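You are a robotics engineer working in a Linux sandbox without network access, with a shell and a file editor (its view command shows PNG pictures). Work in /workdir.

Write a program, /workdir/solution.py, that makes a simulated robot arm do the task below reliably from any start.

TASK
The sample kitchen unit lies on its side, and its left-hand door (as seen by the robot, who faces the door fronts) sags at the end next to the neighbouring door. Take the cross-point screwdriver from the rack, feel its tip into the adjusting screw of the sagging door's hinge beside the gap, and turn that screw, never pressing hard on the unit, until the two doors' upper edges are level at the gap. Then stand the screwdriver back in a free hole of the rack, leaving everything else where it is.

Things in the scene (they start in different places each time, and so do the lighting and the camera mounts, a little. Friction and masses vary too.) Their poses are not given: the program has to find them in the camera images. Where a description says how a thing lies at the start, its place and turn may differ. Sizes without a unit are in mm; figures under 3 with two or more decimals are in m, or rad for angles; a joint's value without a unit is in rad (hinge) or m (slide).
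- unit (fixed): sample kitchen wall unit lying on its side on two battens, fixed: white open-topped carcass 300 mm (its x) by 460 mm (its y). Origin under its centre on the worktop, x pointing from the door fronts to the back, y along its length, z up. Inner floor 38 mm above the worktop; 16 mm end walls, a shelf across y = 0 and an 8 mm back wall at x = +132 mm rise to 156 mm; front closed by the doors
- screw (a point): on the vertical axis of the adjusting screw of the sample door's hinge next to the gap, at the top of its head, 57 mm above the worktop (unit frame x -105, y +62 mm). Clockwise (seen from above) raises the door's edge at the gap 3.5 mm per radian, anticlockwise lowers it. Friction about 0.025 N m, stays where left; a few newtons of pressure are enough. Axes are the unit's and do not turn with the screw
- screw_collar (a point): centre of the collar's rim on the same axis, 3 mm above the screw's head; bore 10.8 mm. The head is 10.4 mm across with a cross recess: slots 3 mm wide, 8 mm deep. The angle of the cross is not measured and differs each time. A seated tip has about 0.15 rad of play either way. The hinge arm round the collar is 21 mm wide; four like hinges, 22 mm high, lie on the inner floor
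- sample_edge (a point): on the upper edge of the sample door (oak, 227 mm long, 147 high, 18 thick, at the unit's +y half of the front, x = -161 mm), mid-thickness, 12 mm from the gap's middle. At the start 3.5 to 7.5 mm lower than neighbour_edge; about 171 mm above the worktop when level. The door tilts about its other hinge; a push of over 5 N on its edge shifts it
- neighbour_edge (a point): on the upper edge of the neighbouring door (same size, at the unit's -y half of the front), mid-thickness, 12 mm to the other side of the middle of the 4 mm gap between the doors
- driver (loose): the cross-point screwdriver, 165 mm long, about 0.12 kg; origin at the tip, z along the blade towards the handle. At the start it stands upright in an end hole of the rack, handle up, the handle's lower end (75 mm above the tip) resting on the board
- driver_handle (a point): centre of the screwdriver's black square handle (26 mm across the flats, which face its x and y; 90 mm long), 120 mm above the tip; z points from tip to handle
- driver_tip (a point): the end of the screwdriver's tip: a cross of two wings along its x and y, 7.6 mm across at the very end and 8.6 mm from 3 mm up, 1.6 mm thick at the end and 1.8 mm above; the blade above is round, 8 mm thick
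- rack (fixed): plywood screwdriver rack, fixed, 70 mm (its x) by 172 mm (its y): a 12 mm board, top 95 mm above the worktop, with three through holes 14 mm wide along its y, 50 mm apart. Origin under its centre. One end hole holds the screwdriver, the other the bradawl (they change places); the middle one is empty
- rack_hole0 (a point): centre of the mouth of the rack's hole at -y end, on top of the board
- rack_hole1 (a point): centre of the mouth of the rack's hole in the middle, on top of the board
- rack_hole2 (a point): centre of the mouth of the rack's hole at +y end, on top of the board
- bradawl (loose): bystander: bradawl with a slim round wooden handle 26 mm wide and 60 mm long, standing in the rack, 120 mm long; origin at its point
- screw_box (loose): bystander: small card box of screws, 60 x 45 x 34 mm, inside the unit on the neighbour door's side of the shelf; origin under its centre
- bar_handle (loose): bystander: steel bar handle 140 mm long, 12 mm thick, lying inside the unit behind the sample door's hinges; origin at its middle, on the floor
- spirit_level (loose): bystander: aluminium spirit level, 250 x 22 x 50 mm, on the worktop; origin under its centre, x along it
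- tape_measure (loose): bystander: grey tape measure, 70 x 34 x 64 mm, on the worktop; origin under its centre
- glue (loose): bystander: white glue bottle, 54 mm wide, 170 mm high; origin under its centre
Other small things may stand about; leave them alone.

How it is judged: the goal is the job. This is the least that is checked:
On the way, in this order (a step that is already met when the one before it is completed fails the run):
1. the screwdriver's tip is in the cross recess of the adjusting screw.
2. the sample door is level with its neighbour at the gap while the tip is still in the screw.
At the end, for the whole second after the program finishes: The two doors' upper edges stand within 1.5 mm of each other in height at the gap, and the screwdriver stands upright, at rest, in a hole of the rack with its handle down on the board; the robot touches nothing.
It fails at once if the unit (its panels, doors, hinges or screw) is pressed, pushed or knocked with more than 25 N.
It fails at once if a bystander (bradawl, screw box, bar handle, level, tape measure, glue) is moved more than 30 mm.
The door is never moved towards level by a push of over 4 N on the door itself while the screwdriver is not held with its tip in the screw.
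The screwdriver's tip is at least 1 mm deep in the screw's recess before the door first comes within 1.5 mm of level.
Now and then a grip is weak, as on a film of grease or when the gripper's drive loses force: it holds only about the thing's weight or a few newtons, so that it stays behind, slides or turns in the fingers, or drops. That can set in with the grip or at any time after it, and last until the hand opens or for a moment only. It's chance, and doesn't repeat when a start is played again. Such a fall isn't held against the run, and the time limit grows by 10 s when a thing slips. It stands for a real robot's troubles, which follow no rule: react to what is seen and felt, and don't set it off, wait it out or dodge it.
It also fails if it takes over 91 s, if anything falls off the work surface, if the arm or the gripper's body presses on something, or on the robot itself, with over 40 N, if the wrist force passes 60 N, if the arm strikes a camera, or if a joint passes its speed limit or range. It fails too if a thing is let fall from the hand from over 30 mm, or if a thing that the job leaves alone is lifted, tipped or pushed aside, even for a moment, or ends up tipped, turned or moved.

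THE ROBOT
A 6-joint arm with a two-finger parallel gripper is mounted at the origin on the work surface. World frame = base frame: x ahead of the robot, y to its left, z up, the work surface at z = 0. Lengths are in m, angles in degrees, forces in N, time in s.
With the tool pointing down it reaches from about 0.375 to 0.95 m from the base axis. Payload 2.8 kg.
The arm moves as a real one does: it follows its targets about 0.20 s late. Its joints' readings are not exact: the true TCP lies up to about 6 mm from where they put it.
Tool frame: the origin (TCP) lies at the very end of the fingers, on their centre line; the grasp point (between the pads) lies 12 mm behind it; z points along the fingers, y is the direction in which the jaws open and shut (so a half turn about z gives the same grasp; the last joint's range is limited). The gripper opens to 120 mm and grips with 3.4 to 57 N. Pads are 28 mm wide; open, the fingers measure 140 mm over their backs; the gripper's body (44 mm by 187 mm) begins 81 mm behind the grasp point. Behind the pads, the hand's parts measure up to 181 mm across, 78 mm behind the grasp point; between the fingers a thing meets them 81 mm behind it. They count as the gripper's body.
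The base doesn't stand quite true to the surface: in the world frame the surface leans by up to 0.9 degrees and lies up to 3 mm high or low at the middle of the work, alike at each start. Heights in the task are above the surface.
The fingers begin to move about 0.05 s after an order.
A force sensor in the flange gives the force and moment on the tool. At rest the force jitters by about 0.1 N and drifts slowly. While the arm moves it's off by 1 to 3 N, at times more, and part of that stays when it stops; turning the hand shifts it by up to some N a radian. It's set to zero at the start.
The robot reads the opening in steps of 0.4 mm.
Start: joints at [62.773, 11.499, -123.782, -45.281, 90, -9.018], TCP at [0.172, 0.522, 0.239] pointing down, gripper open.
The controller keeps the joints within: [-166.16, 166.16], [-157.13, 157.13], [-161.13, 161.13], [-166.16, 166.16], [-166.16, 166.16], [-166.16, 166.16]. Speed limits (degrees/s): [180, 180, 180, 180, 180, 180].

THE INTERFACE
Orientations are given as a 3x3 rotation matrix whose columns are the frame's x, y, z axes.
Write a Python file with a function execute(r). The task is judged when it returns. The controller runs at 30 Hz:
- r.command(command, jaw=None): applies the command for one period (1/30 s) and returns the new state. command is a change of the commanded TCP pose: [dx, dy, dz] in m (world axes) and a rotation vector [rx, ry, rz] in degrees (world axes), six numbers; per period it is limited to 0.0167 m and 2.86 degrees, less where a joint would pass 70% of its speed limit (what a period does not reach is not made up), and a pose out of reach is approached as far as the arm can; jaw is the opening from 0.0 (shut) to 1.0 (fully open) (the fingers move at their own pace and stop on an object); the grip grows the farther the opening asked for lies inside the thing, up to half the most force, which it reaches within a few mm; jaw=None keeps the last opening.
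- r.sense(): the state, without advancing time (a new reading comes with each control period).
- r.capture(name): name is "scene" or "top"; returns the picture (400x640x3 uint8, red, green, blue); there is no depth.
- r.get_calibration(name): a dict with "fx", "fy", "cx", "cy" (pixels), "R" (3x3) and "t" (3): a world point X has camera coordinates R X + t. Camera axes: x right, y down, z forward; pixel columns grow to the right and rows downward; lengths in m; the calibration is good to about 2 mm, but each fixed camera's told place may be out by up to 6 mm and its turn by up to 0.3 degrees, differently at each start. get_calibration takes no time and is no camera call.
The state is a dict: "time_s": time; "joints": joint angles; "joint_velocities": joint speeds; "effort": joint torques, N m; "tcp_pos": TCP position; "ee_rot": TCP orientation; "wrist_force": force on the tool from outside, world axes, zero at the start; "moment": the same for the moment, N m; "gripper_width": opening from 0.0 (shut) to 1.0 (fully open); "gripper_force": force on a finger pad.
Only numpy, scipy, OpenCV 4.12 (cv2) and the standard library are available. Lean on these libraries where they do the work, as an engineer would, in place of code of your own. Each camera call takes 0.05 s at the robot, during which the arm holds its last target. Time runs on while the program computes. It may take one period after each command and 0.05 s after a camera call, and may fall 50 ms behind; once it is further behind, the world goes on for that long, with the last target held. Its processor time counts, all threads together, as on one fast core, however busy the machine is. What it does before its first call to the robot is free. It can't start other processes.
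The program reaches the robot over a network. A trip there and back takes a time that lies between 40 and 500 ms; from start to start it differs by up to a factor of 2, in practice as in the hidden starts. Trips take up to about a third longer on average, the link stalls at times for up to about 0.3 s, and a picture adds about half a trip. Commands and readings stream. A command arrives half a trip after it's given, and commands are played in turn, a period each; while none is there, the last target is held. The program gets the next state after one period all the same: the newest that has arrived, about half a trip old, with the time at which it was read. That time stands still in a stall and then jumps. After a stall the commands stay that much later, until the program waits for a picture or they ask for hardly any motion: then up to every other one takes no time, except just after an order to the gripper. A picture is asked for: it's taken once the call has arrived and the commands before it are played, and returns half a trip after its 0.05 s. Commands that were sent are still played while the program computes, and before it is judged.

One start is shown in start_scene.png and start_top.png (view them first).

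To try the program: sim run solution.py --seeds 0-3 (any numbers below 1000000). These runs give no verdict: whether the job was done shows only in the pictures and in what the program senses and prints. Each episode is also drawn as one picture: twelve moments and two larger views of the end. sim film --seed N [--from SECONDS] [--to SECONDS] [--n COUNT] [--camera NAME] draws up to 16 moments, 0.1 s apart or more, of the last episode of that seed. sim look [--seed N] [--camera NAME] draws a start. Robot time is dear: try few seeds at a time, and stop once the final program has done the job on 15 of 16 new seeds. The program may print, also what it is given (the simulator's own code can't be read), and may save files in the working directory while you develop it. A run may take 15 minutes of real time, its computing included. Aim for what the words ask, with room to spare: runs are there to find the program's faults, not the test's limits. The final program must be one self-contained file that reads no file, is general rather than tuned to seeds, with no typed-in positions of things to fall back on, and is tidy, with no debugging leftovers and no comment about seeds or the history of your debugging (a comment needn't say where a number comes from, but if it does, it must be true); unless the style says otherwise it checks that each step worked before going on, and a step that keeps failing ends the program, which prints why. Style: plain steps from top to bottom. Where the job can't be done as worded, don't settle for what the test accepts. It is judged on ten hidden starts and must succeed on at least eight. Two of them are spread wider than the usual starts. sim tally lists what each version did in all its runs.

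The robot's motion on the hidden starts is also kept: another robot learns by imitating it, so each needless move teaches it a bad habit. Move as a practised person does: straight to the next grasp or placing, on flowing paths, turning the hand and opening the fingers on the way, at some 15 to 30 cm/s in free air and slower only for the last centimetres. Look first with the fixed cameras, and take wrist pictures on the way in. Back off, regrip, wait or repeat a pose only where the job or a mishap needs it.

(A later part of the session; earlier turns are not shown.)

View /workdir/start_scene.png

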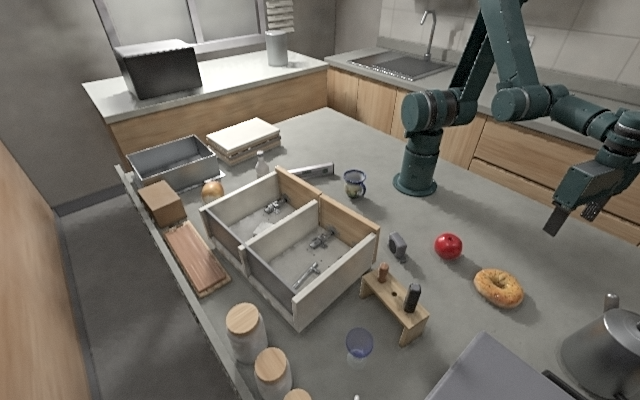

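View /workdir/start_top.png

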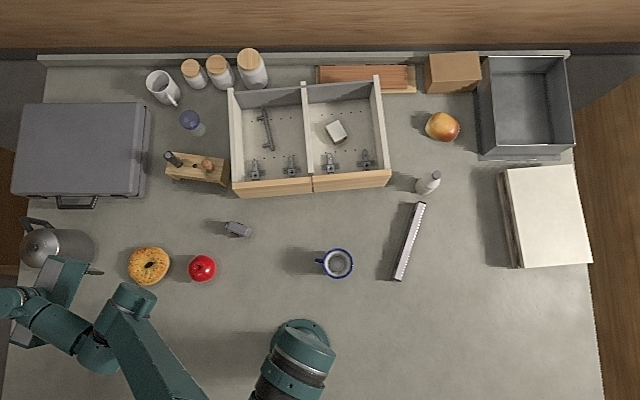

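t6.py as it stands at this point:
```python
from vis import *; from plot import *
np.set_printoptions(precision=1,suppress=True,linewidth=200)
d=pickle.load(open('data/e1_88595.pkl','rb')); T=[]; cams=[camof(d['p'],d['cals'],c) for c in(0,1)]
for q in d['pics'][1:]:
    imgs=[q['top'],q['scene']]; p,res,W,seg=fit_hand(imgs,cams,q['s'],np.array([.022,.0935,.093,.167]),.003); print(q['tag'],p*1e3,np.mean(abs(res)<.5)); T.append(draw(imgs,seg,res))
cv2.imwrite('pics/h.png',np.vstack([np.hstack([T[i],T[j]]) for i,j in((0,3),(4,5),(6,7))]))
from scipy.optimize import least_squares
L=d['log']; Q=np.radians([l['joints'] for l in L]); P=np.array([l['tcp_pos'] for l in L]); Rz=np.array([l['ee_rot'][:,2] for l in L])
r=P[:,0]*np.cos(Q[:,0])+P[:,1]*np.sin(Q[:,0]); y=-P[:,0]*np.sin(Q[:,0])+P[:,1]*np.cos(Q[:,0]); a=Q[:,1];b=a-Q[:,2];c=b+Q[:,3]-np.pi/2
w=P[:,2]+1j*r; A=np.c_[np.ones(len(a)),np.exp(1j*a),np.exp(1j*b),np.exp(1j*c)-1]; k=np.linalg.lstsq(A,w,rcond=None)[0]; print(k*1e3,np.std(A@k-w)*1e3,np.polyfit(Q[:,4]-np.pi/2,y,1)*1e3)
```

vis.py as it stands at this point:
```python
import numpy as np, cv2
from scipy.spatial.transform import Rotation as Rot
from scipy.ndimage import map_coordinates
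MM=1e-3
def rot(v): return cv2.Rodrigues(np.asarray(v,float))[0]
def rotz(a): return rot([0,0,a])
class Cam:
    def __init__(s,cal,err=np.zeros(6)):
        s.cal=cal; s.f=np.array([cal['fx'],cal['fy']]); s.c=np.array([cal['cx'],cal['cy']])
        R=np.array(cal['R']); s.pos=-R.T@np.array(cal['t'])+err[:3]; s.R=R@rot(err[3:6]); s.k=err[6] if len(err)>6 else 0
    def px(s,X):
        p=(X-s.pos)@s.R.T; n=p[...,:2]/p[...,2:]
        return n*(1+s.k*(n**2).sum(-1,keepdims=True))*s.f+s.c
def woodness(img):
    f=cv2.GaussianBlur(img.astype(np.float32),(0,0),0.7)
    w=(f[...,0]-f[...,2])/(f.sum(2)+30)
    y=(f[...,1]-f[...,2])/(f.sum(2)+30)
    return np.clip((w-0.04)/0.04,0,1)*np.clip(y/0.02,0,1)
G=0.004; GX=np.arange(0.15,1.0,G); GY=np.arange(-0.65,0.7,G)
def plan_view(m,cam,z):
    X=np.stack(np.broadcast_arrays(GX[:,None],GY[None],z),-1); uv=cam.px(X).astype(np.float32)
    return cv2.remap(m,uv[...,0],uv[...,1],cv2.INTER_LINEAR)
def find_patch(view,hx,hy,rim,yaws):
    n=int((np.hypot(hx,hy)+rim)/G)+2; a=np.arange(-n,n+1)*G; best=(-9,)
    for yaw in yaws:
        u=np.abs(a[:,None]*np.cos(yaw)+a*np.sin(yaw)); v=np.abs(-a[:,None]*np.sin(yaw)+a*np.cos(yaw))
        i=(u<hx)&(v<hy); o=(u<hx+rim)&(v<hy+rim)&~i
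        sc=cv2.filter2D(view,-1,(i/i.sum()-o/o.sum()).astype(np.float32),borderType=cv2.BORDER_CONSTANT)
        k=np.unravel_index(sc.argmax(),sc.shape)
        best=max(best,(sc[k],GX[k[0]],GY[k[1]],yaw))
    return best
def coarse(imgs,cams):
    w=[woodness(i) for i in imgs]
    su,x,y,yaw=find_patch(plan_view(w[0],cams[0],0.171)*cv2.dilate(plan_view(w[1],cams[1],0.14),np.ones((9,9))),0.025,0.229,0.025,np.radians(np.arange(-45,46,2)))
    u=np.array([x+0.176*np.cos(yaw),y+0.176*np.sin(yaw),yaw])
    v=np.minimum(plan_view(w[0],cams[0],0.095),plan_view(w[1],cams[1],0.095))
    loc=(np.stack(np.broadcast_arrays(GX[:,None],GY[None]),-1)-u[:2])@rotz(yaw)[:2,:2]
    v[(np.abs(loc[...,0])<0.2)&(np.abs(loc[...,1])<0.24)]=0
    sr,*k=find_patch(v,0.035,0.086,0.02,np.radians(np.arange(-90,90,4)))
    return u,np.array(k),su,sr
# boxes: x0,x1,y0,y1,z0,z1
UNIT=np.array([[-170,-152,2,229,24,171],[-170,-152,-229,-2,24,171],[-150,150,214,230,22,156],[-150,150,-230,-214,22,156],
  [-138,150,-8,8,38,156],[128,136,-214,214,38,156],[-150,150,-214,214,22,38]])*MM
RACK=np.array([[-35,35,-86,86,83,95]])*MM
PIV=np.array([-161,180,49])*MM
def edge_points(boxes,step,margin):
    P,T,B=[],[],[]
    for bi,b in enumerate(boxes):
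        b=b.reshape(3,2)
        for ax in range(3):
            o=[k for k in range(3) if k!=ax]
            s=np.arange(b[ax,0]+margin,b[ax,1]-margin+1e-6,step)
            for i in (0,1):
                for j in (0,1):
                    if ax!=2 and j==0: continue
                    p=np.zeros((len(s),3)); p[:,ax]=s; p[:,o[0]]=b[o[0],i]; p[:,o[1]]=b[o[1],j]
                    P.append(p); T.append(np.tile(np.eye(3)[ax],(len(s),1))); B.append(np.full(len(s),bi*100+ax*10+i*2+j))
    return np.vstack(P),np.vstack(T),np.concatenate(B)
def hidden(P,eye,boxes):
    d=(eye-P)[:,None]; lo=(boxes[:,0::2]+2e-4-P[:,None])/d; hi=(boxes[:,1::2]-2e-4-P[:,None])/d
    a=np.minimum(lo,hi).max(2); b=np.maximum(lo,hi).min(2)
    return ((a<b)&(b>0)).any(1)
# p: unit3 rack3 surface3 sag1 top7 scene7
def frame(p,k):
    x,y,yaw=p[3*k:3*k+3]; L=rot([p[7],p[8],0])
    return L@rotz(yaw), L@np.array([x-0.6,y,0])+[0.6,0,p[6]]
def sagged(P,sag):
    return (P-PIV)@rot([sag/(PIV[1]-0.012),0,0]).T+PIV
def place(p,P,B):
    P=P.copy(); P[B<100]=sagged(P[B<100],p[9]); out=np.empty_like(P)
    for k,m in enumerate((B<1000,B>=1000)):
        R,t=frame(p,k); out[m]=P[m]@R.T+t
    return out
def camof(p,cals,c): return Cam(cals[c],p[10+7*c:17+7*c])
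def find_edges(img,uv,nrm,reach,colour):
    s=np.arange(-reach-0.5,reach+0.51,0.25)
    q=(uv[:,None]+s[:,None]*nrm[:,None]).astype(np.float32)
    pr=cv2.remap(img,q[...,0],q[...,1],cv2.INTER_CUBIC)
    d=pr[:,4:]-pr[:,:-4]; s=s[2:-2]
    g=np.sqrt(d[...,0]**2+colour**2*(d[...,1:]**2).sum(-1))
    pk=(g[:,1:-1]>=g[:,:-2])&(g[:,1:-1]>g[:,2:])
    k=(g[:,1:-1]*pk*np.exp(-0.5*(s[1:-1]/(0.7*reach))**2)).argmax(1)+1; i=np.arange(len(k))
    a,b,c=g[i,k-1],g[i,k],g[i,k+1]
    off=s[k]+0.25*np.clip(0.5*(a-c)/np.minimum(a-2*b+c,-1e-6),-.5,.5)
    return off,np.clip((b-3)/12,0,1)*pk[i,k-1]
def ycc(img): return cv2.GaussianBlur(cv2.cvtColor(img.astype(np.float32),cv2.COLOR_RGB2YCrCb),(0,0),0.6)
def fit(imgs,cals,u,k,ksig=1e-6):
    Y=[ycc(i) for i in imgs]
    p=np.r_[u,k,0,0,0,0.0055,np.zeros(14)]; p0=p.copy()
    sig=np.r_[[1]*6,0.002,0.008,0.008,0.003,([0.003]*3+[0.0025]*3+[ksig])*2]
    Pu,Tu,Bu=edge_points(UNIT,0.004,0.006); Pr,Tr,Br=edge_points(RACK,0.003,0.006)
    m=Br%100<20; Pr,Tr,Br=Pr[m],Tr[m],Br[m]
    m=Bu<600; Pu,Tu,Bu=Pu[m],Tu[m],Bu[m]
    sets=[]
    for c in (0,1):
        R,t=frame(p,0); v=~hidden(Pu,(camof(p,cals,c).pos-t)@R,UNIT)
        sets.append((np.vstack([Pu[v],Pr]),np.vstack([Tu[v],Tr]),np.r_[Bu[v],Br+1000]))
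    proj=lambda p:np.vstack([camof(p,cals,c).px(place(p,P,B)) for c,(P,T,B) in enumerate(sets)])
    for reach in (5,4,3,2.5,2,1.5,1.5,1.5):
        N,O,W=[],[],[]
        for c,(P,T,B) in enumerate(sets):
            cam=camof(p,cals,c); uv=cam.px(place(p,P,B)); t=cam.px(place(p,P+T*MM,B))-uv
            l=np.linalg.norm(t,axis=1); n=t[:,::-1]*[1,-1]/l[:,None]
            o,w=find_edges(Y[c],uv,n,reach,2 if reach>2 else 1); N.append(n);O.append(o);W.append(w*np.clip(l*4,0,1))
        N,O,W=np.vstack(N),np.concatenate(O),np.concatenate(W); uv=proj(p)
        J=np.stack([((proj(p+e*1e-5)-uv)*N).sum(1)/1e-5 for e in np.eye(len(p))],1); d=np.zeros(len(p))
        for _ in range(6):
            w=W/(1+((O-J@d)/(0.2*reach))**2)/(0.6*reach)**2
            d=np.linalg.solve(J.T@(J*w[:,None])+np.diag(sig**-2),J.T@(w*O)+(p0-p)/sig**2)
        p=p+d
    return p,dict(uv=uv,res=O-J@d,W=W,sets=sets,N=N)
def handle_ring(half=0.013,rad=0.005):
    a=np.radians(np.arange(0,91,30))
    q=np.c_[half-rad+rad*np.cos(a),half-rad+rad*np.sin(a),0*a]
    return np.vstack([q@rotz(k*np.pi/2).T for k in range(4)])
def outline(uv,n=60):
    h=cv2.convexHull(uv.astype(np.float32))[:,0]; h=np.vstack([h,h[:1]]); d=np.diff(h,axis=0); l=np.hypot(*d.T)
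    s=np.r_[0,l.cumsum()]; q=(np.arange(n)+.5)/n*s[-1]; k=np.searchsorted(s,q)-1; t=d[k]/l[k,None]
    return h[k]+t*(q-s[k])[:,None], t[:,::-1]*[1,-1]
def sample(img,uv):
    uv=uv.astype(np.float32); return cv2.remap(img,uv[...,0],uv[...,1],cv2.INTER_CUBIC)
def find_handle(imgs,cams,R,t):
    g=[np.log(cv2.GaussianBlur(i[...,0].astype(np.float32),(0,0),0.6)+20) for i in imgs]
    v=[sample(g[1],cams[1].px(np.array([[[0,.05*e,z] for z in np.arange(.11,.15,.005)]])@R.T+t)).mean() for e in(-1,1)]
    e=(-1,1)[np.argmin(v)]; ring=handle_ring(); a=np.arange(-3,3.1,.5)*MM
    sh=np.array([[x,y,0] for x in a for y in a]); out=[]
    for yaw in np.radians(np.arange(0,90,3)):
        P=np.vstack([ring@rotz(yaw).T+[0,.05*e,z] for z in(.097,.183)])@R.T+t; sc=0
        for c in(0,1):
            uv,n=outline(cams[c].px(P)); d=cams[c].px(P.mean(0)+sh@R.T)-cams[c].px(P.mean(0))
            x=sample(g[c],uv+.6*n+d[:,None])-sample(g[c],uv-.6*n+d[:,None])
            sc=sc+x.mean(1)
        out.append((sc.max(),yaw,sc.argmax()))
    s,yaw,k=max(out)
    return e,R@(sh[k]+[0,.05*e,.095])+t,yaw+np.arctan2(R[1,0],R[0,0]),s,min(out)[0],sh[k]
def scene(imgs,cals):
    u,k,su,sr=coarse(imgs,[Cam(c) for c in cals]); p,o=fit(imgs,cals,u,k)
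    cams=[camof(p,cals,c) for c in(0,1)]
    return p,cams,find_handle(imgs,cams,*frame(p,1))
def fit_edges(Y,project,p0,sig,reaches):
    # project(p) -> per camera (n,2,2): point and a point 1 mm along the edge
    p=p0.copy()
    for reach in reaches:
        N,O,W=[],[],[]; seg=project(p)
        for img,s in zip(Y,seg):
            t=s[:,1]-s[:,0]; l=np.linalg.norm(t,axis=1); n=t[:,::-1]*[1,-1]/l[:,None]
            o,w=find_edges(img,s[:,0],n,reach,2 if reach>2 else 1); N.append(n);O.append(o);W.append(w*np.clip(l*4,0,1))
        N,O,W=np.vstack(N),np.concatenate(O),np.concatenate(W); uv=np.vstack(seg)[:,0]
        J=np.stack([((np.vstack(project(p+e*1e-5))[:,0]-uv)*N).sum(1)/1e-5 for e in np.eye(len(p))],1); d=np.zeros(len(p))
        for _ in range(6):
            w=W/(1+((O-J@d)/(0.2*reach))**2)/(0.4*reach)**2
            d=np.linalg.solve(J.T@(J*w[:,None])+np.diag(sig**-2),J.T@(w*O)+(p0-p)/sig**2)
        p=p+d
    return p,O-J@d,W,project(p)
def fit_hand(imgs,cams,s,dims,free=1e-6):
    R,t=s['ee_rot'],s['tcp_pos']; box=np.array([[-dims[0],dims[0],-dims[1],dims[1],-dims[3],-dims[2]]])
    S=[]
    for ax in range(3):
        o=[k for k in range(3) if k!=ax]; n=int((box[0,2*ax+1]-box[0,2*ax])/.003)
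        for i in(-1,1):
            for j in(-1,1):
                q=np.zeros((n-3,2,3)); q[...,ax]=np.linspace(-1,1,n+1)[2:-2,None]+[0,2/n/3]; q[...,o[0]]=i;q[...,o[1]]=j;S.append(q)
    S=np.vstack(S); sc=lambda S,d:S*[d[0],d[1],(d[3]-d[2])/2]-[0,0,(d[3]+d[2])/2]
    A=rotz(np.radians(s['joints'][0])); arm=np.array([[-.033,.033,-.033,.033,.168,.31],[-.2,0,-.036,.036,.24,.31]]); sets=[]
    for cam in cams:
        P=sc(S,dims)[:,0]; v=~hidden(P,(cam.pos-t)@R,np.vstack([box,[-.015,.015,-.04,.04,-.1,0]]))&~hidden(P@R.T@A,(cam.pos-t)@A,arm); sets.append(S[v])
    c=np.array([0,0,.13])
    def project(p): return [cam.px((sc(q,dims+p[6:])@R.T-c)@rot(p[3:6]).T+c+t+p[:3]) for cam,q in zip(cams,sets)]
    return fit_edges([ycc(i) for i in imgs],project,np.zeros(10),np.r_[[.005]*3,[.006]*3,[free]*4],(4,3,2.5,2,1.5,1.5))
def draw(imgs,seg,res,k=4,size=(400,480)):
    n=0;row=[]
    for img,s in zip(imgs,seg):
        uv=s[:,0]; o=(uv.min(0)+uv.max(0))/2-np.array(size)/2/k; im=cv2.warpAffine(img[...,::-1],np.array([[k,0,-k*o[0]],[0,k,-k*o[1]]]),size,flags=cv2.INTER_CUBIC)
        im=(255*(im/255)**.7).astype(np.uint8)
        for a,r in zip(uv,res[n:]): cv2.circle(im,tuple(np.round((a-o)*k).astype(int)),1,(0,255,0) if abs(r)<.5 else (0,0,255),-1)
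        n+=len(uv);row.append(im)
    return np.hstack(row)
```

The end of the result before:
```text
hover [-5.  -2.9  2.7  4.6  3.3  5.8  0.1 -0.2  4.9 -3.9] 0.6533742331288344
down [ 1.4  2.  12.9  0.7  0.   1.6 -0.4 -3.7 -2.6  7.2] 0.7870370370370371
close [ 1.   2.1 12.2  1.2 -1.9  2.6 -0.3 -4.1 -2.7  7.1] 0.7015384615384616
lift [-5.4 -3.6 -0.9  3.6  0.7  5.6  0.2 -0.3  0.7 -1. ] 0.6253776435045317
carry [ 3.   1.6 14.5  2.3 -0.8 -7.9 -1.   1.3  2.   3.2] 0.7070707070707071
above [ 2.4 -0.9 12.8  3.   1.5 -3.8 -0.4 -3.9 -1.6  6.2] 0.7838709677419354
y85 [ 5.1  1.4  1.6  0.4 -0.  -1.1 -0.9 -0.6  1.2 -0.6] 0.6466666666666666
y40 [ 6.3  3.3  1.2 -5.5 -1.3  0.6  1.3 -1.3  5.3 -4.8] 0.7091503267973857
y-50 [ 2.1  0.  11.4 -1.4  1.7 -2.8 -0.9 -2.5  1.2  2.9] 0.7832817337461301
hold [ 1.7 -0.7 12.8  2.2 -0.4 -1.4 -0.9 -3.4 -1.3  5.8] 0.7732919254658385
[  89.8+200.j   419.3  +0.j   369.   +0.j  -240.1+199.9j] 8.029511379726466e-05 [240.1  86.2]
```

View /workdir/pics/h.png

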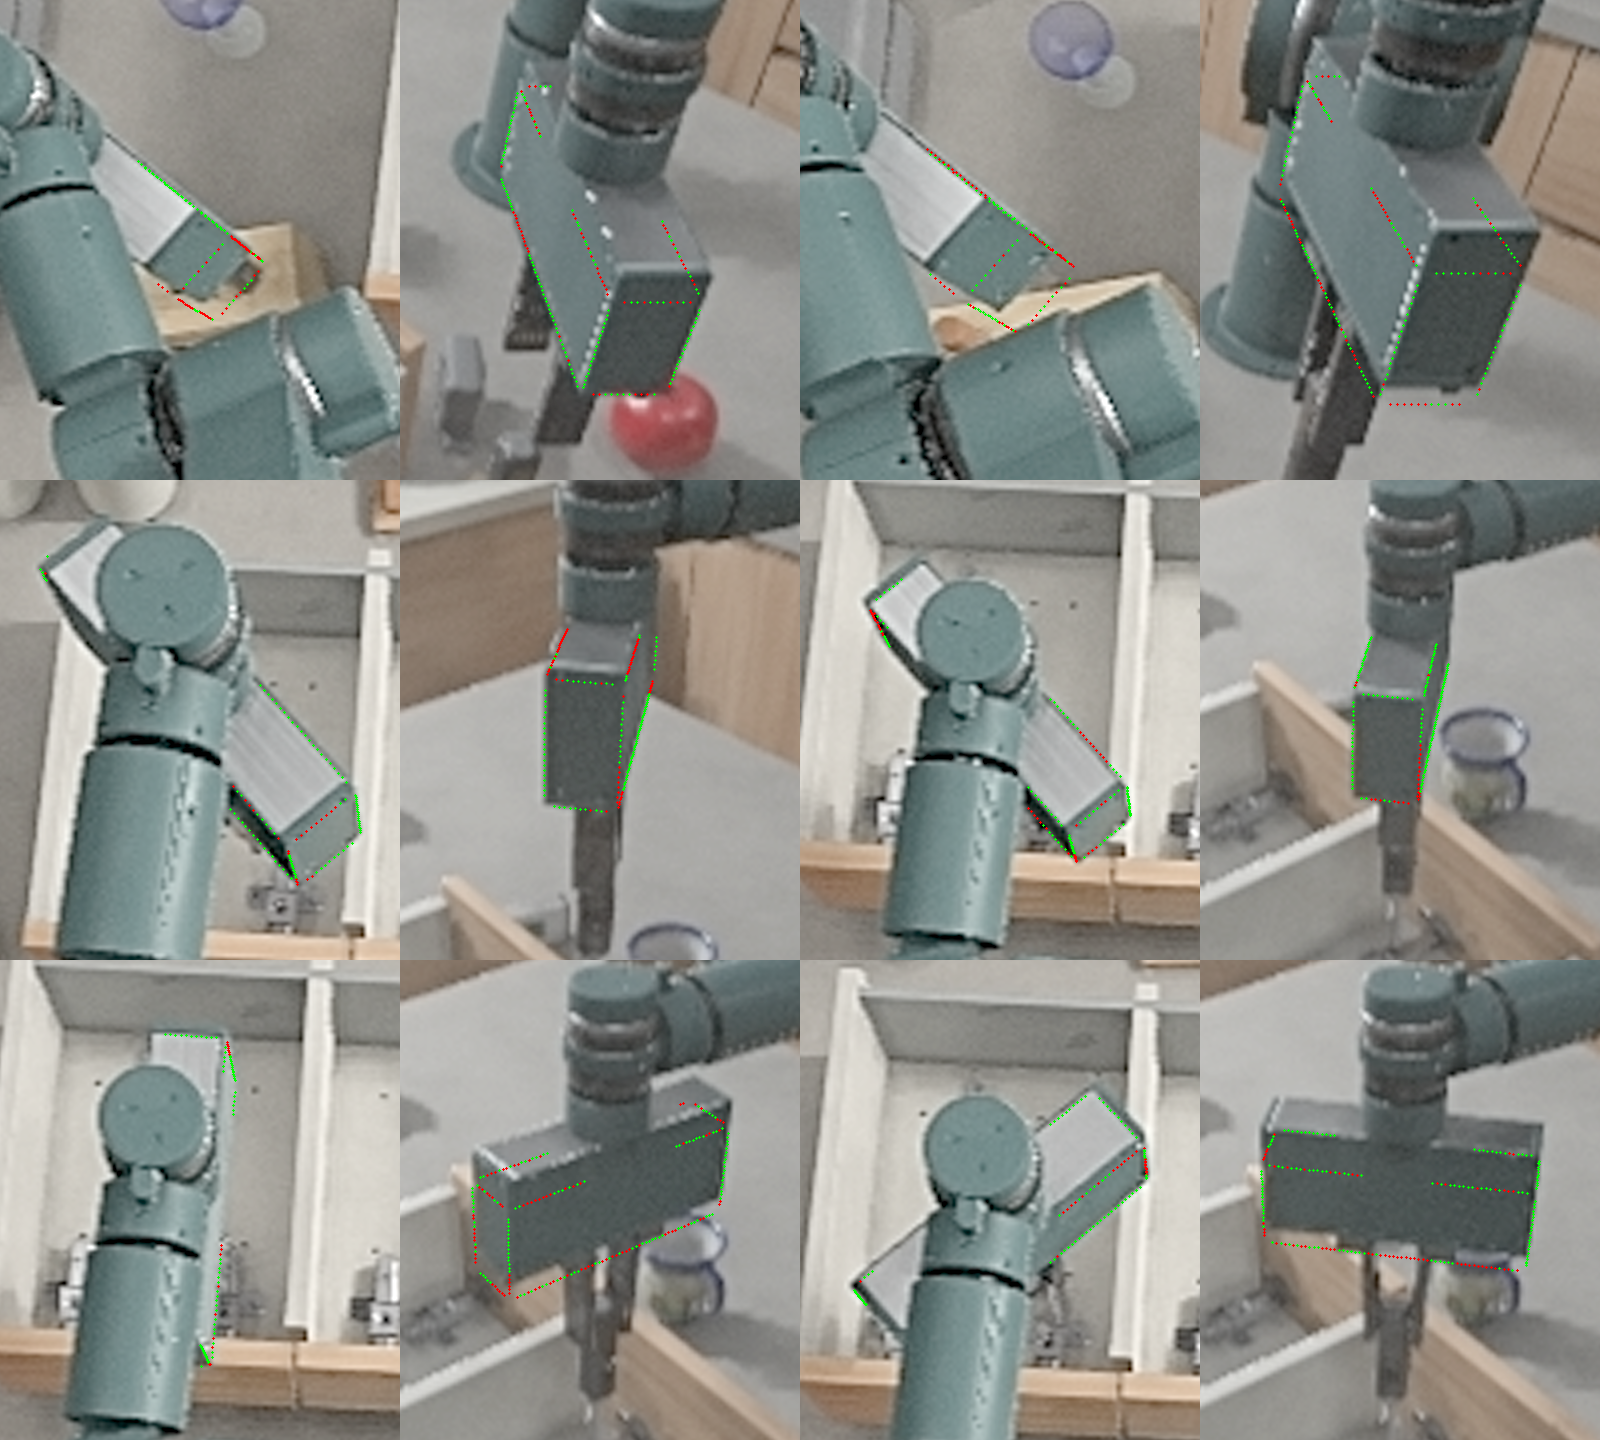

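```bash
cd /workdir; sed -i 's/\[.022,.0935,.093,.167\]/[.022,.087,.103,.190]/; /^from scipy.opt/,$d' t6.py; sed -i 's/.033,.168,.31/.033,.191,.31/' vis.py; python3 t6.py
cat > kin.py <<'E'
import numpy as np
from vis import rot,rotz
from scipy.spatial.transform import Rotation as Rot
def fk(q):
    R=rotz(q[0]); p=R@[0,.0862,.3299]
    for a,l in((q[1],[0,0,.4193]),(-q[2],[0,0,.369]),(q[3],[0,0,.1999])): R=R@rot([0,a,0]); p=p+R@l
    R=R@rotz(q[4]-np.pi/2); p=p+R@[.2401,0,0]
    return p,R@rot([0,-np.pi/2,0])@rotz(-q[5])@np.diag([1,-1,-1.])
def ik(p,R,q):
    e=lambda q:(lambda a:np.r_[a[0]-p,Rot.from_matrix(a[1]@R.T).as_rotvec()])(fk(q))
    for _ in range(2): r=e(q); q=q-np.linalg.solve(np.stack([(e(q+d*1e-6)-r)*1e6 for d in np.eye(6)],1),r)
    return q
E
cat > t7.py <<'E'
from kin import *; import pickle
from scipy.signal import lfilter
np.set_printoptions(precision=2,suppress=True,linewidth=200)
L=pickle.load(open('data/e1_88595.pkl','rb'))['log']; print(fk(np.radians(L[500]['joints']))[0]*1e3-L[500]['tcp_pos']*1e3,abs(fk(np.radians(L[500]['joints']))[1]-L[500]['ee_rot']).max())
L=[l for l in L if 34<l['time_s']<44.2]; g=lambda k:np.array([l[k] for l in L]); t=g('time_s'); Q=np.radians(g('joints')); C=np.array([ik(l['cp'],l['cR'],q) for l,q in zip(L,Q)])
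tc=np.arange(len(t))/30; tc+=np.median(t-tc); print(np.round(t-tc,2)[::5]); T=np.arange(t[0],t[-1],.005)
for j in range(4):
    best=[]
    for dl in np.arange(0,.4,.02):
      for tau in(.001,.03,.06,.1,.15):
        c=np.interp(T-dl,tc,C[:,j])-C[0,j]; a=np.exp(-.005/tau); e=lfilter([1-a],[1,-a],c)+C[0,j]-np.interp(T,t,Q[:,j])
        A=np.c_[e,e.cumsum()*.005,-np.radians(np.interp(T,t,g('joint_velocities')[:,j])),T*0+1,T-T[0]]; y=np.interp(T,t,g('effort')[:,j]); k=np.linalg.lstsq(A,y,rcond=None)[0]; best.append((np.std(A@k-y),dl,tau,k))
    print(j,min(best,key=lambda x:x[0]),y.min(),y.max())
E
python3 t7.py
```

View /workdir/pics/h.png

```text
hover [-0.4  1.3 -1.   0.9  3.3  2.7 -0.2  2.2  0.8 -1.1] 0.6827794561933535
down [ 1.5  2.1 -1.  -1.3  5.1  3.1 -0.4  2.3  0.8 -1.2] 0.7370030581039755
close [ 3.2  3.1  1.  -4.3  4.7 -1.1 -0.5  2.3  1.  -0.6] 0.7269938650306749
lift [ 1.5  2.3  1.1 -1.   1.7 -0.2 -0.4  1.   1.7 -1.3] 0.7440476190476191
carry [ 1.3 -1.4 -0.1 -0.8  4.3 -7.9 -0.4  2.   2.1 -2.1] 0.8258064516129032
above [ 3.4 -0.5 -2.1 -1.5  4.4  0.3 -0.3  1.2  0.4 -1.1] 0.7704402515723271
y85 [ 2.9 -0.1  0.1 -0.7 -2.4 -5.8 -1.1  5.7  2.8 -2.7] 0.7736486486486487
y40 [ 3.6  0.6  0.9 -7.5  3.9 -3.2 -0.9  5.6  2.9 -2.6] 0.9
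y-50 [ 1.4 -0.8 -1.   1.7  0.4 -4.5 -1.1  3.   2.  -2.4] 0.8208955223880597
hold [ 1.7 -0.7 -1.8  1.7  0.2 -1.4 -1.   3.   1.6 -2.3] 0.7964071856287425
[-0.07 -0.02 -0.02] 2.220446049250313e-16
[ 0.    0.   -0.    0.    0.01 -0.    0.    0.    0.01  0.    0.   -0.    0.    0.01 -0.    0.    0.   -0.   -0.01  0.   -0.    0.    0.   -0.   -0.01  0.   -0.    0.01  0.   -0.    0.    0.01 -0.
  0.01  0.01  0.01  0.   -0.01 -0.    0.01  0.   -0.    0.01  0.   -0.    0.    0.   -0.    0.    0.01 -0.    0.    0.   -0.    0.    0.   -0.    0.    0.01 -0.    0.01  0.  ]
0 (np.float64(0.39244773639350355), np.float64(0.18), 0.15, array([ 2971.56, 10464.11,   109.53,    -8.82,     8.95])) -12.171897753667052 11.584988340726966
1 (np.float64(1.1054940218997908), np.float64(0.18), 0.15, array([ 3733.17, 13611.8 ,   120.68,    -2.74,    13.65])) -42.37710107216737 -1.1155549195576342
2 (np.float64(0.46076590272069995), np.float64(0.2), 0.15, array([1678.49, 7153.3 ,   34.82,   16.87,   -7.4 ])) 2.8319031273425312 23.006935239860823
3 (np.float64(0.11139657168624614), np.float64(0.22), 0.1, array([ 651.73, 2374.97,   11.02,   -7.85,   -4.95])) -7.770010547479218 -0.622103107973679
```

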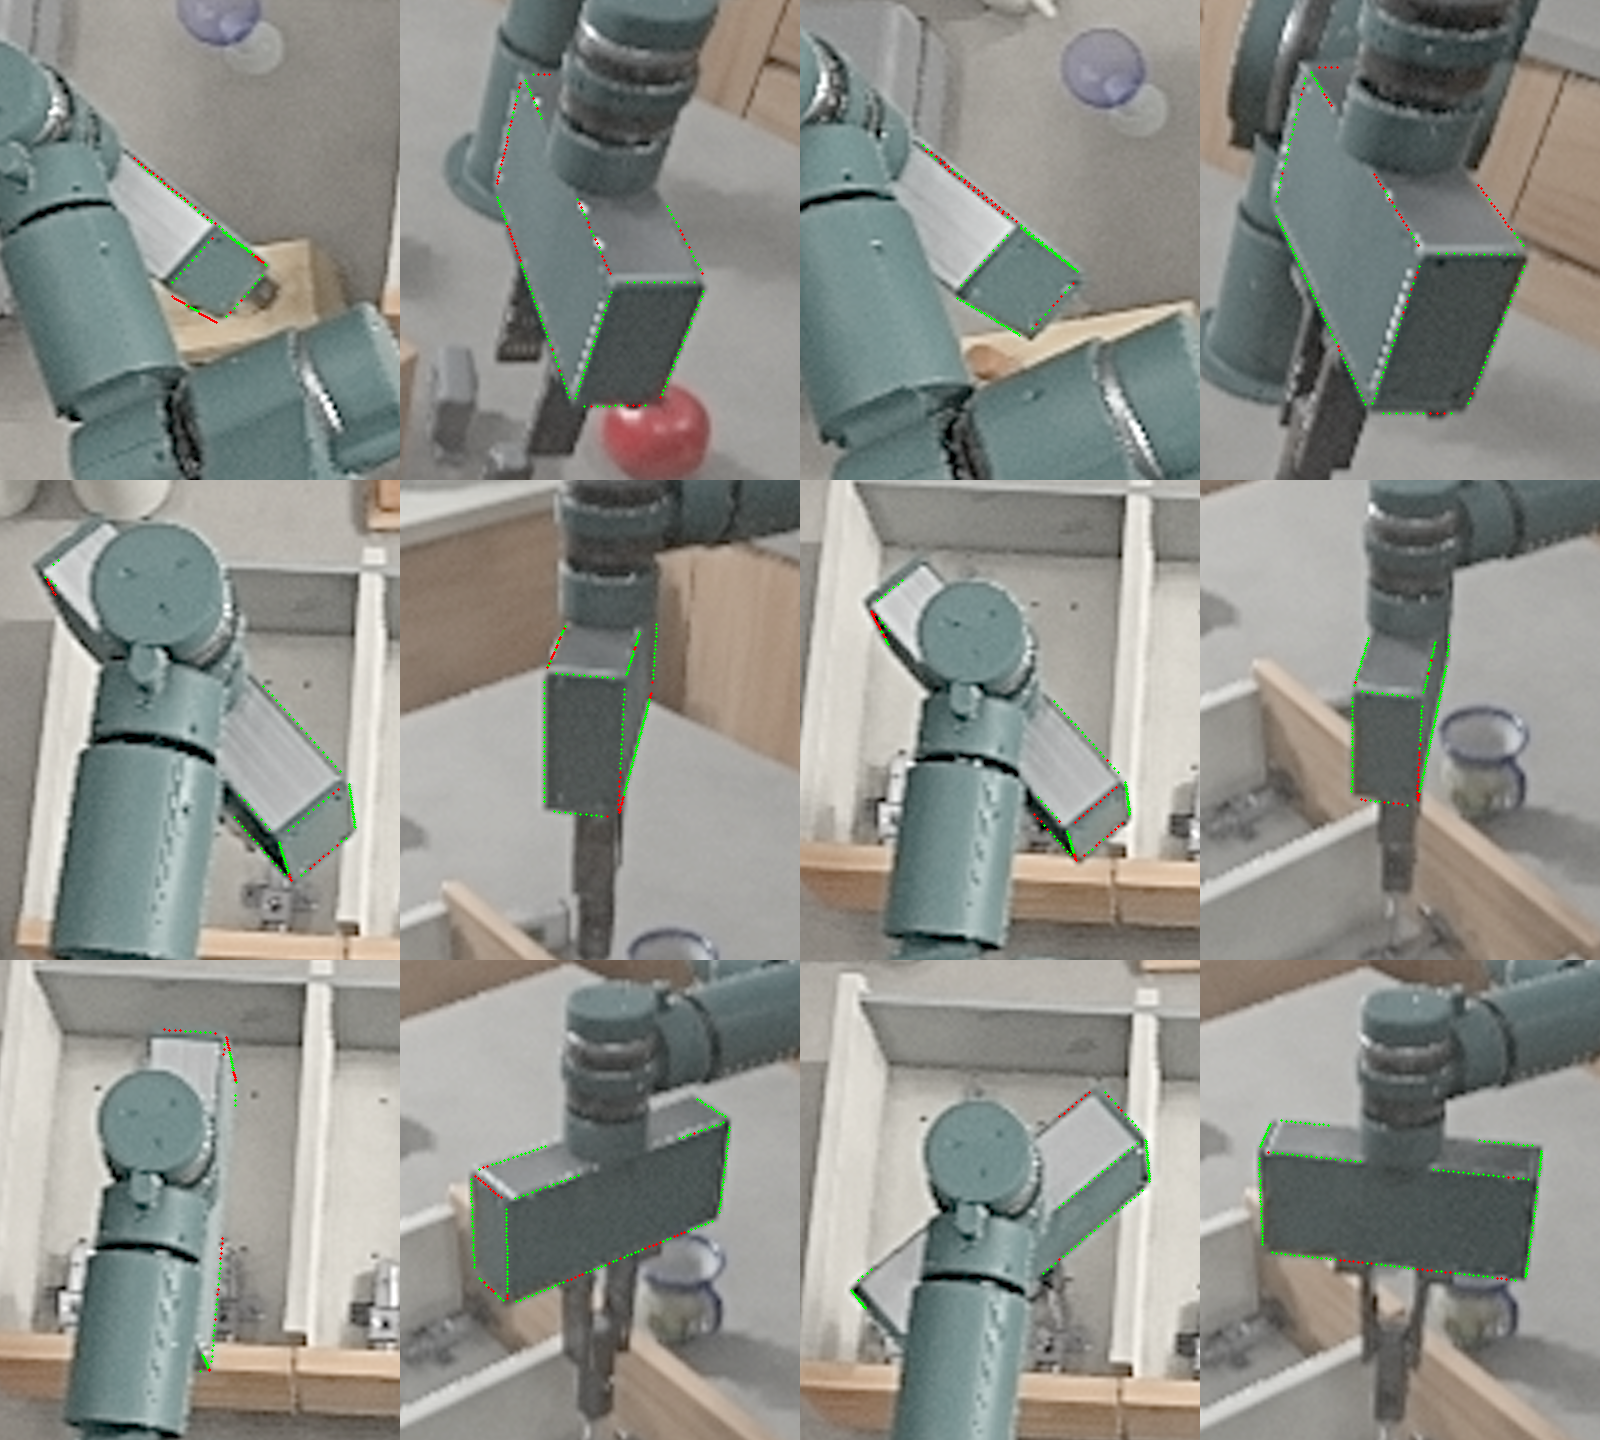

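```bash
cd /workdir; cat > t8.py <<'E'
from vis import *; import pickle
np.set_printoptions(precision=2,suppress=True,linewidth=200)
T=[]
for s in range(18):
    d=pickle.load(open(f'data/s{s}.pkl','rb')); cals=[d['top_cal'],d['scene_cal']]
    p,cams,h=scene([d['top'],d['scene']],cals); R,t=frame(p,0); cam=cams[1]; Y=ycc(d['scene']); out=[]
    y=np.r_[np.arange(-218,-10,2),np.arange(12,220,2)]*MM
    for x in(-.170,-.152):
        P=np.c_[y*0+x,y,y*0+.171-(y>0)*p[9]*(.18-y)/.168]; f=lambda P:cam.px(P@R.T+t); uv=f(P); tt=f(P+[0,MM,0])-uv; n=tt[:,::-1]*[1,-1]; n/=np.linalg.norm(n,axis=1)[:,None]
        o,w=find_edges(Y,uv,n,1.5,1); z=(P[:,2]-.171)*1e3+o/((f(P+[0,0,MM])-uv)*n).sum(1); A=np.c_[y*0+1,y/.1,-1.*(y>0),(y>0)*(y-.012)/.168]
        for A in(A,np.c_[A[:,:2],A[:,2]+A[:,3]]):
            ww=w
            for _ in range(8): k=np.linalg.lstsq(A*ww[:,None]**.5,z*ww**.5,rcond=None)[0]; ww=w/(1+((z-A@k)/.7)**2)
            out.append(k)
    print(s,'%.2f'%(p[9]*1e3),*out)
    yy,zz=np.meshgrid(np.arange(-.24,.24,.0005),np.arange(.2,.14,-.0003)); T.append(sample(d['scene'],f(np.stack([yy*0-.17,yy,zz],-1)))[...,::-1])
cv2.imwrite('pics/h.png',np.hstack([np.vstack(T[:9]),np.vstack(T[9:])]))
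E
python3 t8.py
```

View /workdir/pics/h.png

```text
0 4.56 [1.89 1.33 5.07 1.52] [0.64 0.23 3.88] [-1.08  0.02  5.05  5.39] [-0.95  0.12  5.18]
1 4.60 [ 1.85 -0.36  5.03  5.16] [ 1.89 -0.32  5.07] [-0.74 -0.26  5.09  5.31] [-0.66 -0.19  5.18]
2 5.14 [2.58 1.06 7.42 4.36] [1.37 0.14 6.18] [-1.72  0.18  5.32  5.65] [-1.6   0.29  5.44]
3 5.34 [2.68 0.73 8.16 5.77] [1.72 0.01 7.16] [-1.29  0.37  6.84  6.33] [-1.49  0.21  6.64]
4 5.10 [ 0.29 -0.28  4.34  4.28] [ 0.27 -0.3   4.32] [-1.83  0.05  4.41  5.33] [-1.47  0.33  4.78]
5 6.08 [1.46 0.27 8.33 7.42] [ 1.09 -0.01  7.95] [-0.27  0.27  6.82  6.1 ] [-0.55  0.06  6.54]
6 3.86 [ 0.62 -0.71  4.06  5.71] [ 1.32 -0.2   4.78] [-3.15 -0.66  2.91  4.86] [-2.44 -0.08  3.58]
7 5.11 [1.38 0.18 6.43 5.23] [ 0.92 -0.19  5.95] [-0.5   0.29  6.05  5.49] [-0.71  0.12  5.83]
8 3.74 [-0.   -0.78  3.36  6.03] [1.   0.1  4.43] [-1.17  0.23  4.6   4.38] [-1.25  0.16  4.52]
9 4.66 [1.95 0.94 6.95 4.52] [1.03 0.22 5.99] [0.07 0.35 6.15 4.63] [-0.54 -0.11  5.53]
10 4.42 [-1.8  -1.33  2.49  7.65] [0.53 0.2  4.97] [-1.29  0.56  5.44  4.82] [-1.52  0.37  5.2 ]
11 4.99 [2.15 1.12 7.24 4.98] [1.21 0.44 6.26] [-1.1   0.58  6.87  5.88] [-1.48  0.29  6.49]
12 4.98 [ 1.35 -1.08  6.22  8.04] [ 1.97 -0.53  6.77] [-0.84  0.07  5.25  5.34] [-0.81  0.1   5.28]
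13 4.62 [2.26 0.65 7.99 5.83] [ 1.47 -0.01  7.18] [-0.09  0.58  7.39  5.64] [-0.77  0.04  6.7 ]
14 3.85 [-0.73 -1.77  3.29  8.68] [ 1.52 -0.11  5.7 ] [0.41 0.32 5.5  4.37] [-0.04 -0.02  5.05]
15 4.12 [-0.1  -0.82  3.28  5.61] [ 0.86 -0.14  4.28] [-0.51  0.5   5.03  4.38] [-0.76  0.3   4.77]
16 4.33 [ 2.59 -0.5   4.72  5.26] [ 2.83 -0.34  4.98] [-0.87  0.1   4.64  5.14] [-0.68  0.26  4.84]
17 5.46 [1.7  0.88 7.62 5.26] [0.73 0.18 6.61] [-3.54 -0.92  4.86  8.43] [-2.07  0.16  6.38]
```

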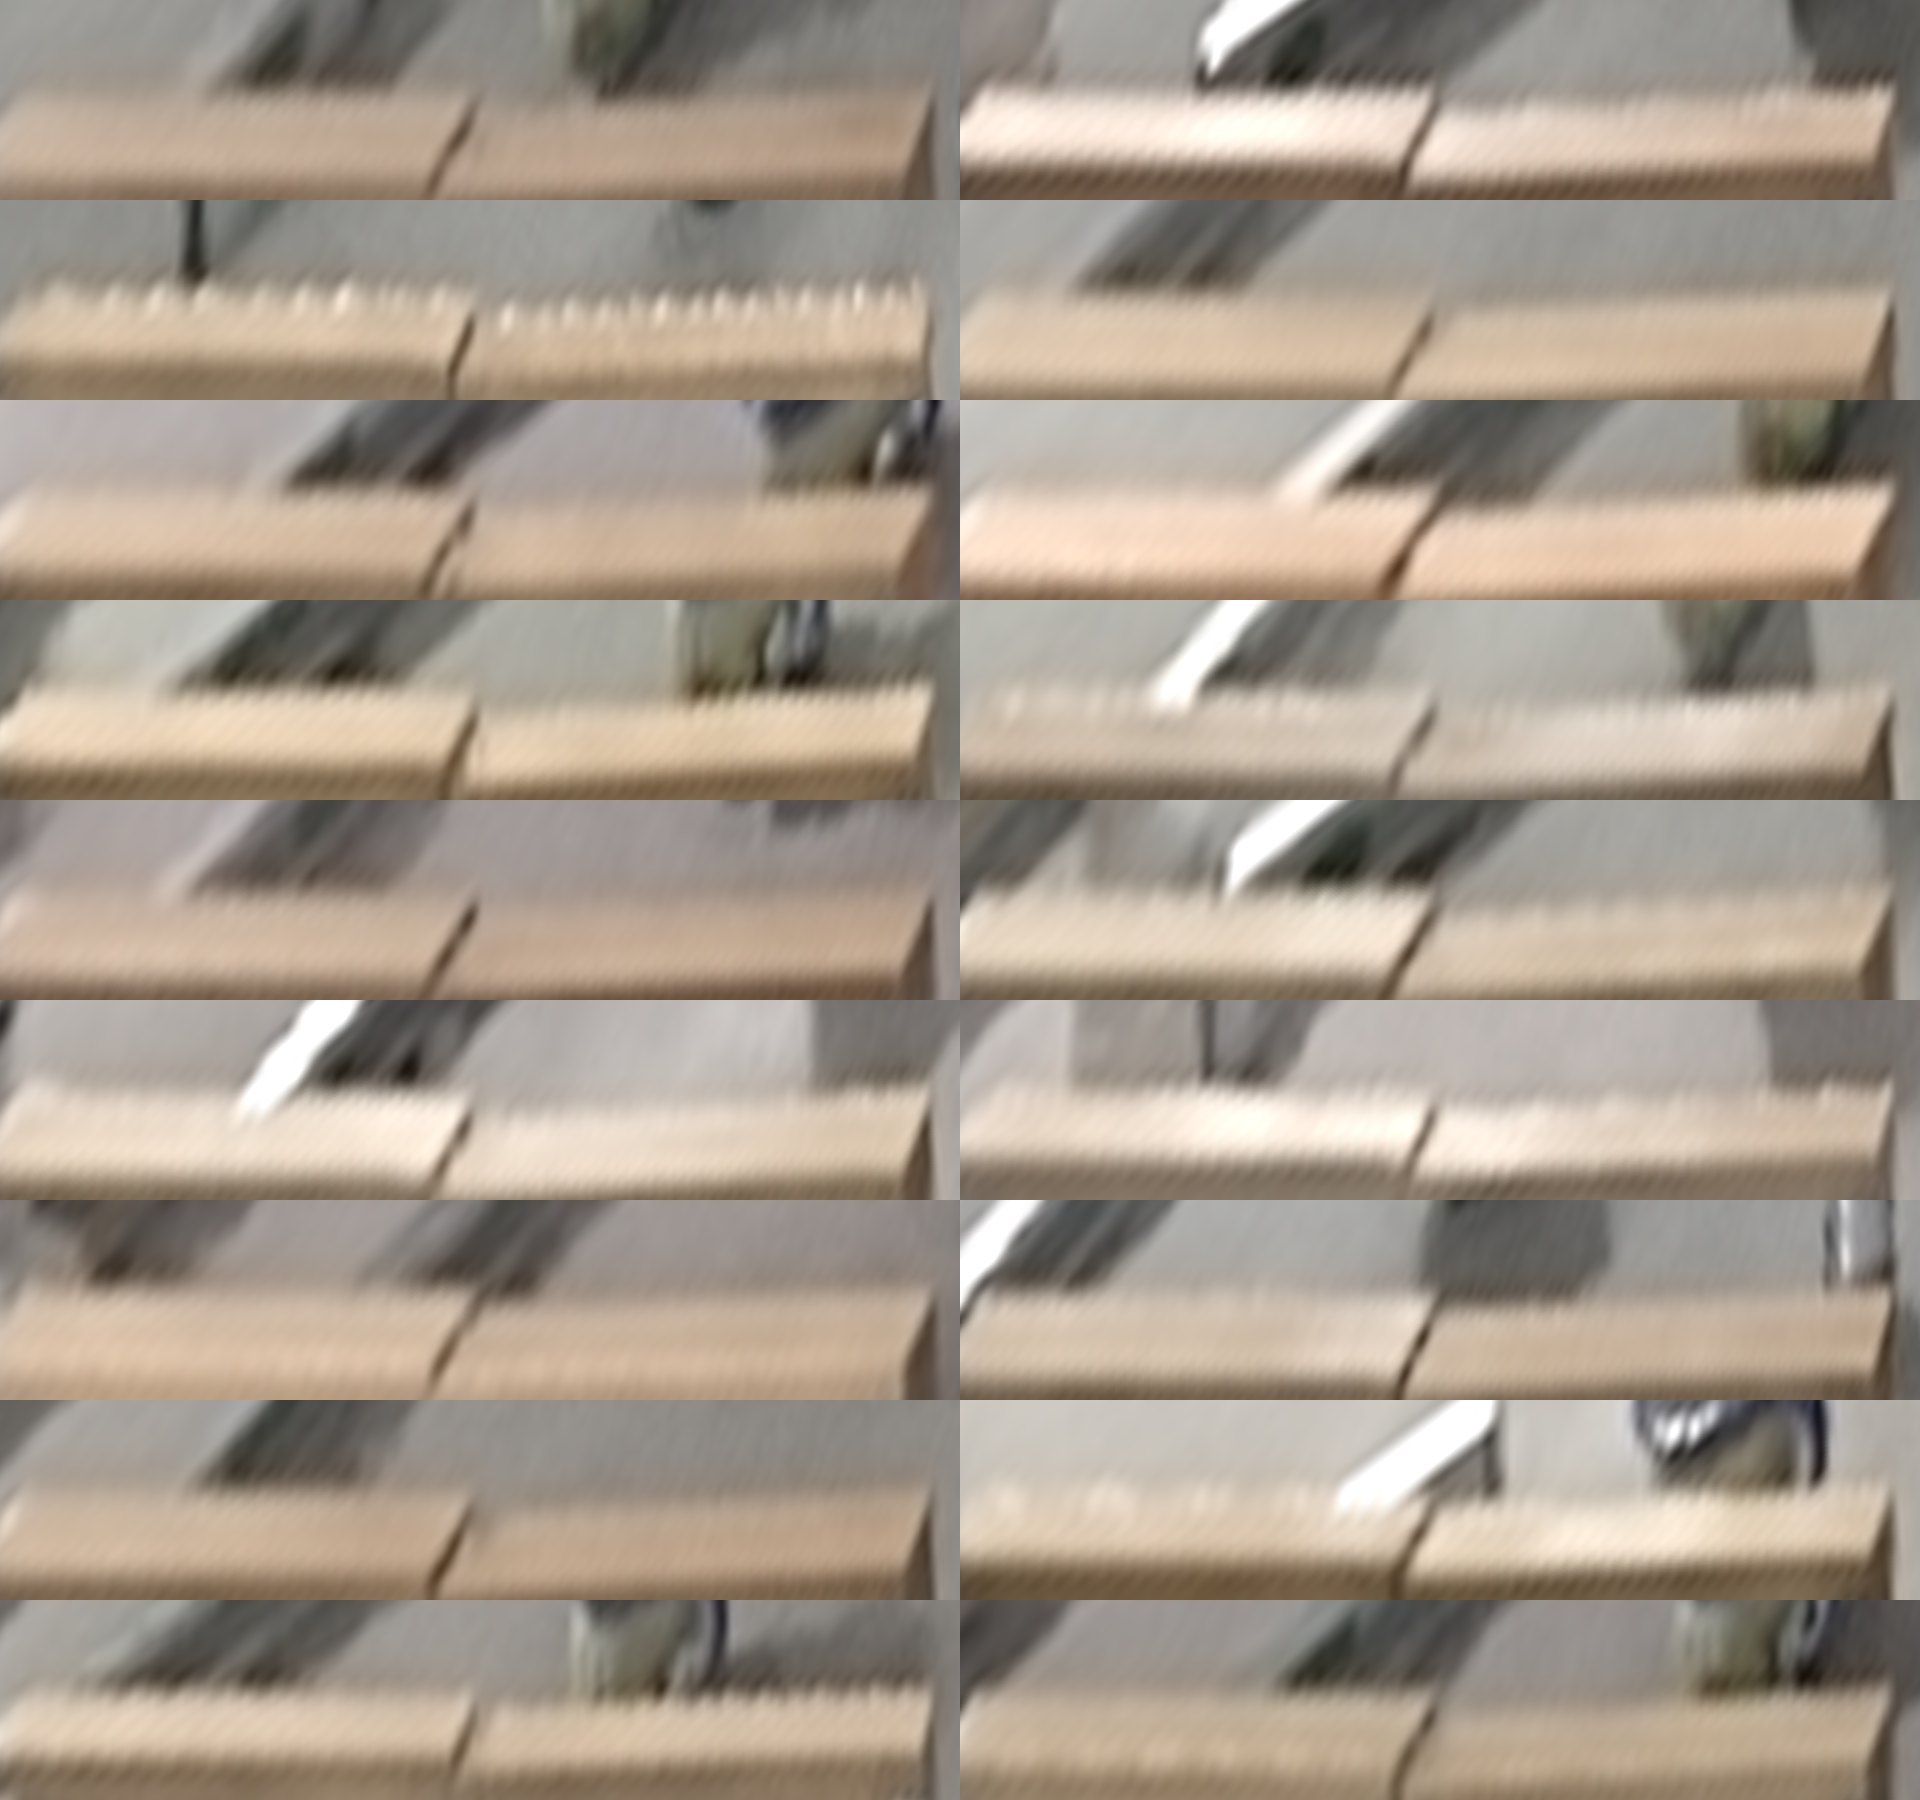

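```bash
cd /workdir; cat > t8.py <<'E'
from vis import *; import pickle
from scipy.ndimage import gaussian_filter
np.set_printoptions(precision=2,suppress=True,linewidth=200)
T=[]
for s in range(18):
    d=pickle.load(open(f'data/s{s}.pkl','rb')); cals=[d['top_cal'],d['scene_cal']]
    p,cams,h=scene([d['top'],d['scene']],cals); R,t=frame(p,0); cam=cams[1]; out=[];rs=[]
    for nm in('scene','scene2'):
      im=d[nm].astype(np.float32); y=np.r_[np.arange(-214,-14,1),np.arange(14,214,1)]*MM; dz=np.arange(-14,14.1,.25)*MM; sh=(y>0)*(.18-y)/.168
      for x,ch,sg in((-.170,im[...,2]-im[...,0],10),(-.152,im@np.float32([.3,.59,.11]),8)):
        sag=.0055
        for it in range(2):
            st=sample(ch,cam.px(np.stack(np.broadcast_arrays(x,y[:,None],.171-sag*sh[:,None]+dz),-1)@R.T+t)).reshape(-1,10,len(dz)).mean(1)
            g=gaussian_filter(st,(0,sg),order=(0,1)); g*=abs(dz)<.007; w=g.max(1); g=np.clip(g-.6*w[:,None],0,None); z=(g@dz)/(g.sum(1)+1e-9)*1e3
            A=np.c_[y*0+1,y/.1,-sh].reshape(-1,10,3).mean(1); ww=w=np.clip(w/np.median(w),0,1)**2
            for _ in range(8): k=np.linalg.lstsq(A*ww[:,None]**.5,z*ww**.5,rcond=None)[0]; ww=w/(1+((z-A@k)/.6)**2)
            sag+=k[2]*MM
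        out.append(sag*1e3); rs+=[k[1],np.median(abs(z-A@k))]
    print(s,'%.2f'%(p[9]*1e3),np.array(out),np.array(rs[:4])); T.append(out)
T=np.array(T);print(T.mean(0),np.std(T[:,0]-T[:,1]),np.std(T[:,0]-T[:,2]),np.std(T[:,3]-T[:,1]))
E
python3 t8.py
```

```text
0 4.56 [5.46 5.4  5.6  5.43] [0.01 0.22 0.23 0.11]
1 4.60 [6.25 5.47 6.08 5.53] [-0.08  0.17 -0.16  0.15]
2 5.14 [6.64 5.57 6.12 5.68] [0.29 0.31 0.32 0.14]
3 5.34 [7.04 6.55 6.64 6.61] [0.06 0.34 0.26 0.12]
4 5.10 [5.51 4.85 5.13 4.8 ] [-0.04  0.19  0.35  0.07]
5 6.08 [7.48 6.76 7.52 6.75] [-0.01  0.23  0.12  0.12]
6 3.86 [4.28 3.5  4.69 3.63] [ 0.    0.17 -0.08  0.29]
7 5.11 [6.51 5.81 6.27 5.78] [-0.06  0.16  0.16  0.13]
8 3.74 [4.21 4.45 4.   4.51] [0.04 0.35 0.18 0.1 ]
9 4.66 [5.97 5.69 6.19 5.65] [ 0.1   0.23 -0.04  0.11]
10 4.42 [5.16 5.17 5.5  5.18] [-0.    0.17  0.42  0.14]
11 4.99 [5.74 6.49 5.84 6.53] [-0.04  0.22  0.35  0.21]
12 4.98 [4.95 5.35 5.47 5.19] [-0.09  0.45  0.16  0.08]
13 4.62 [7.17 6.84 6.62 6.76] [0.   0.27 0.12 0.22]
14 3.85 [7.11 5.21 6.65 5.2 ] [-0.01  0.29  0.03  0.12]
15 4.12 [4.49 4.82 4.48 4.78] [0.03 0.17 0.37 0.14]
16 4.33 [4.81 4.82 5.15 4.78] [0.49 0.35 0.27 0.09]
17 5.46 [6.96 6.37 6.92 6.42] [0.18 0.31 0.18 0.25]
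[5.87 5.51 5.82 5.51] 0.6084972949900675 0.32769460910110837 0.07004678352335812
```

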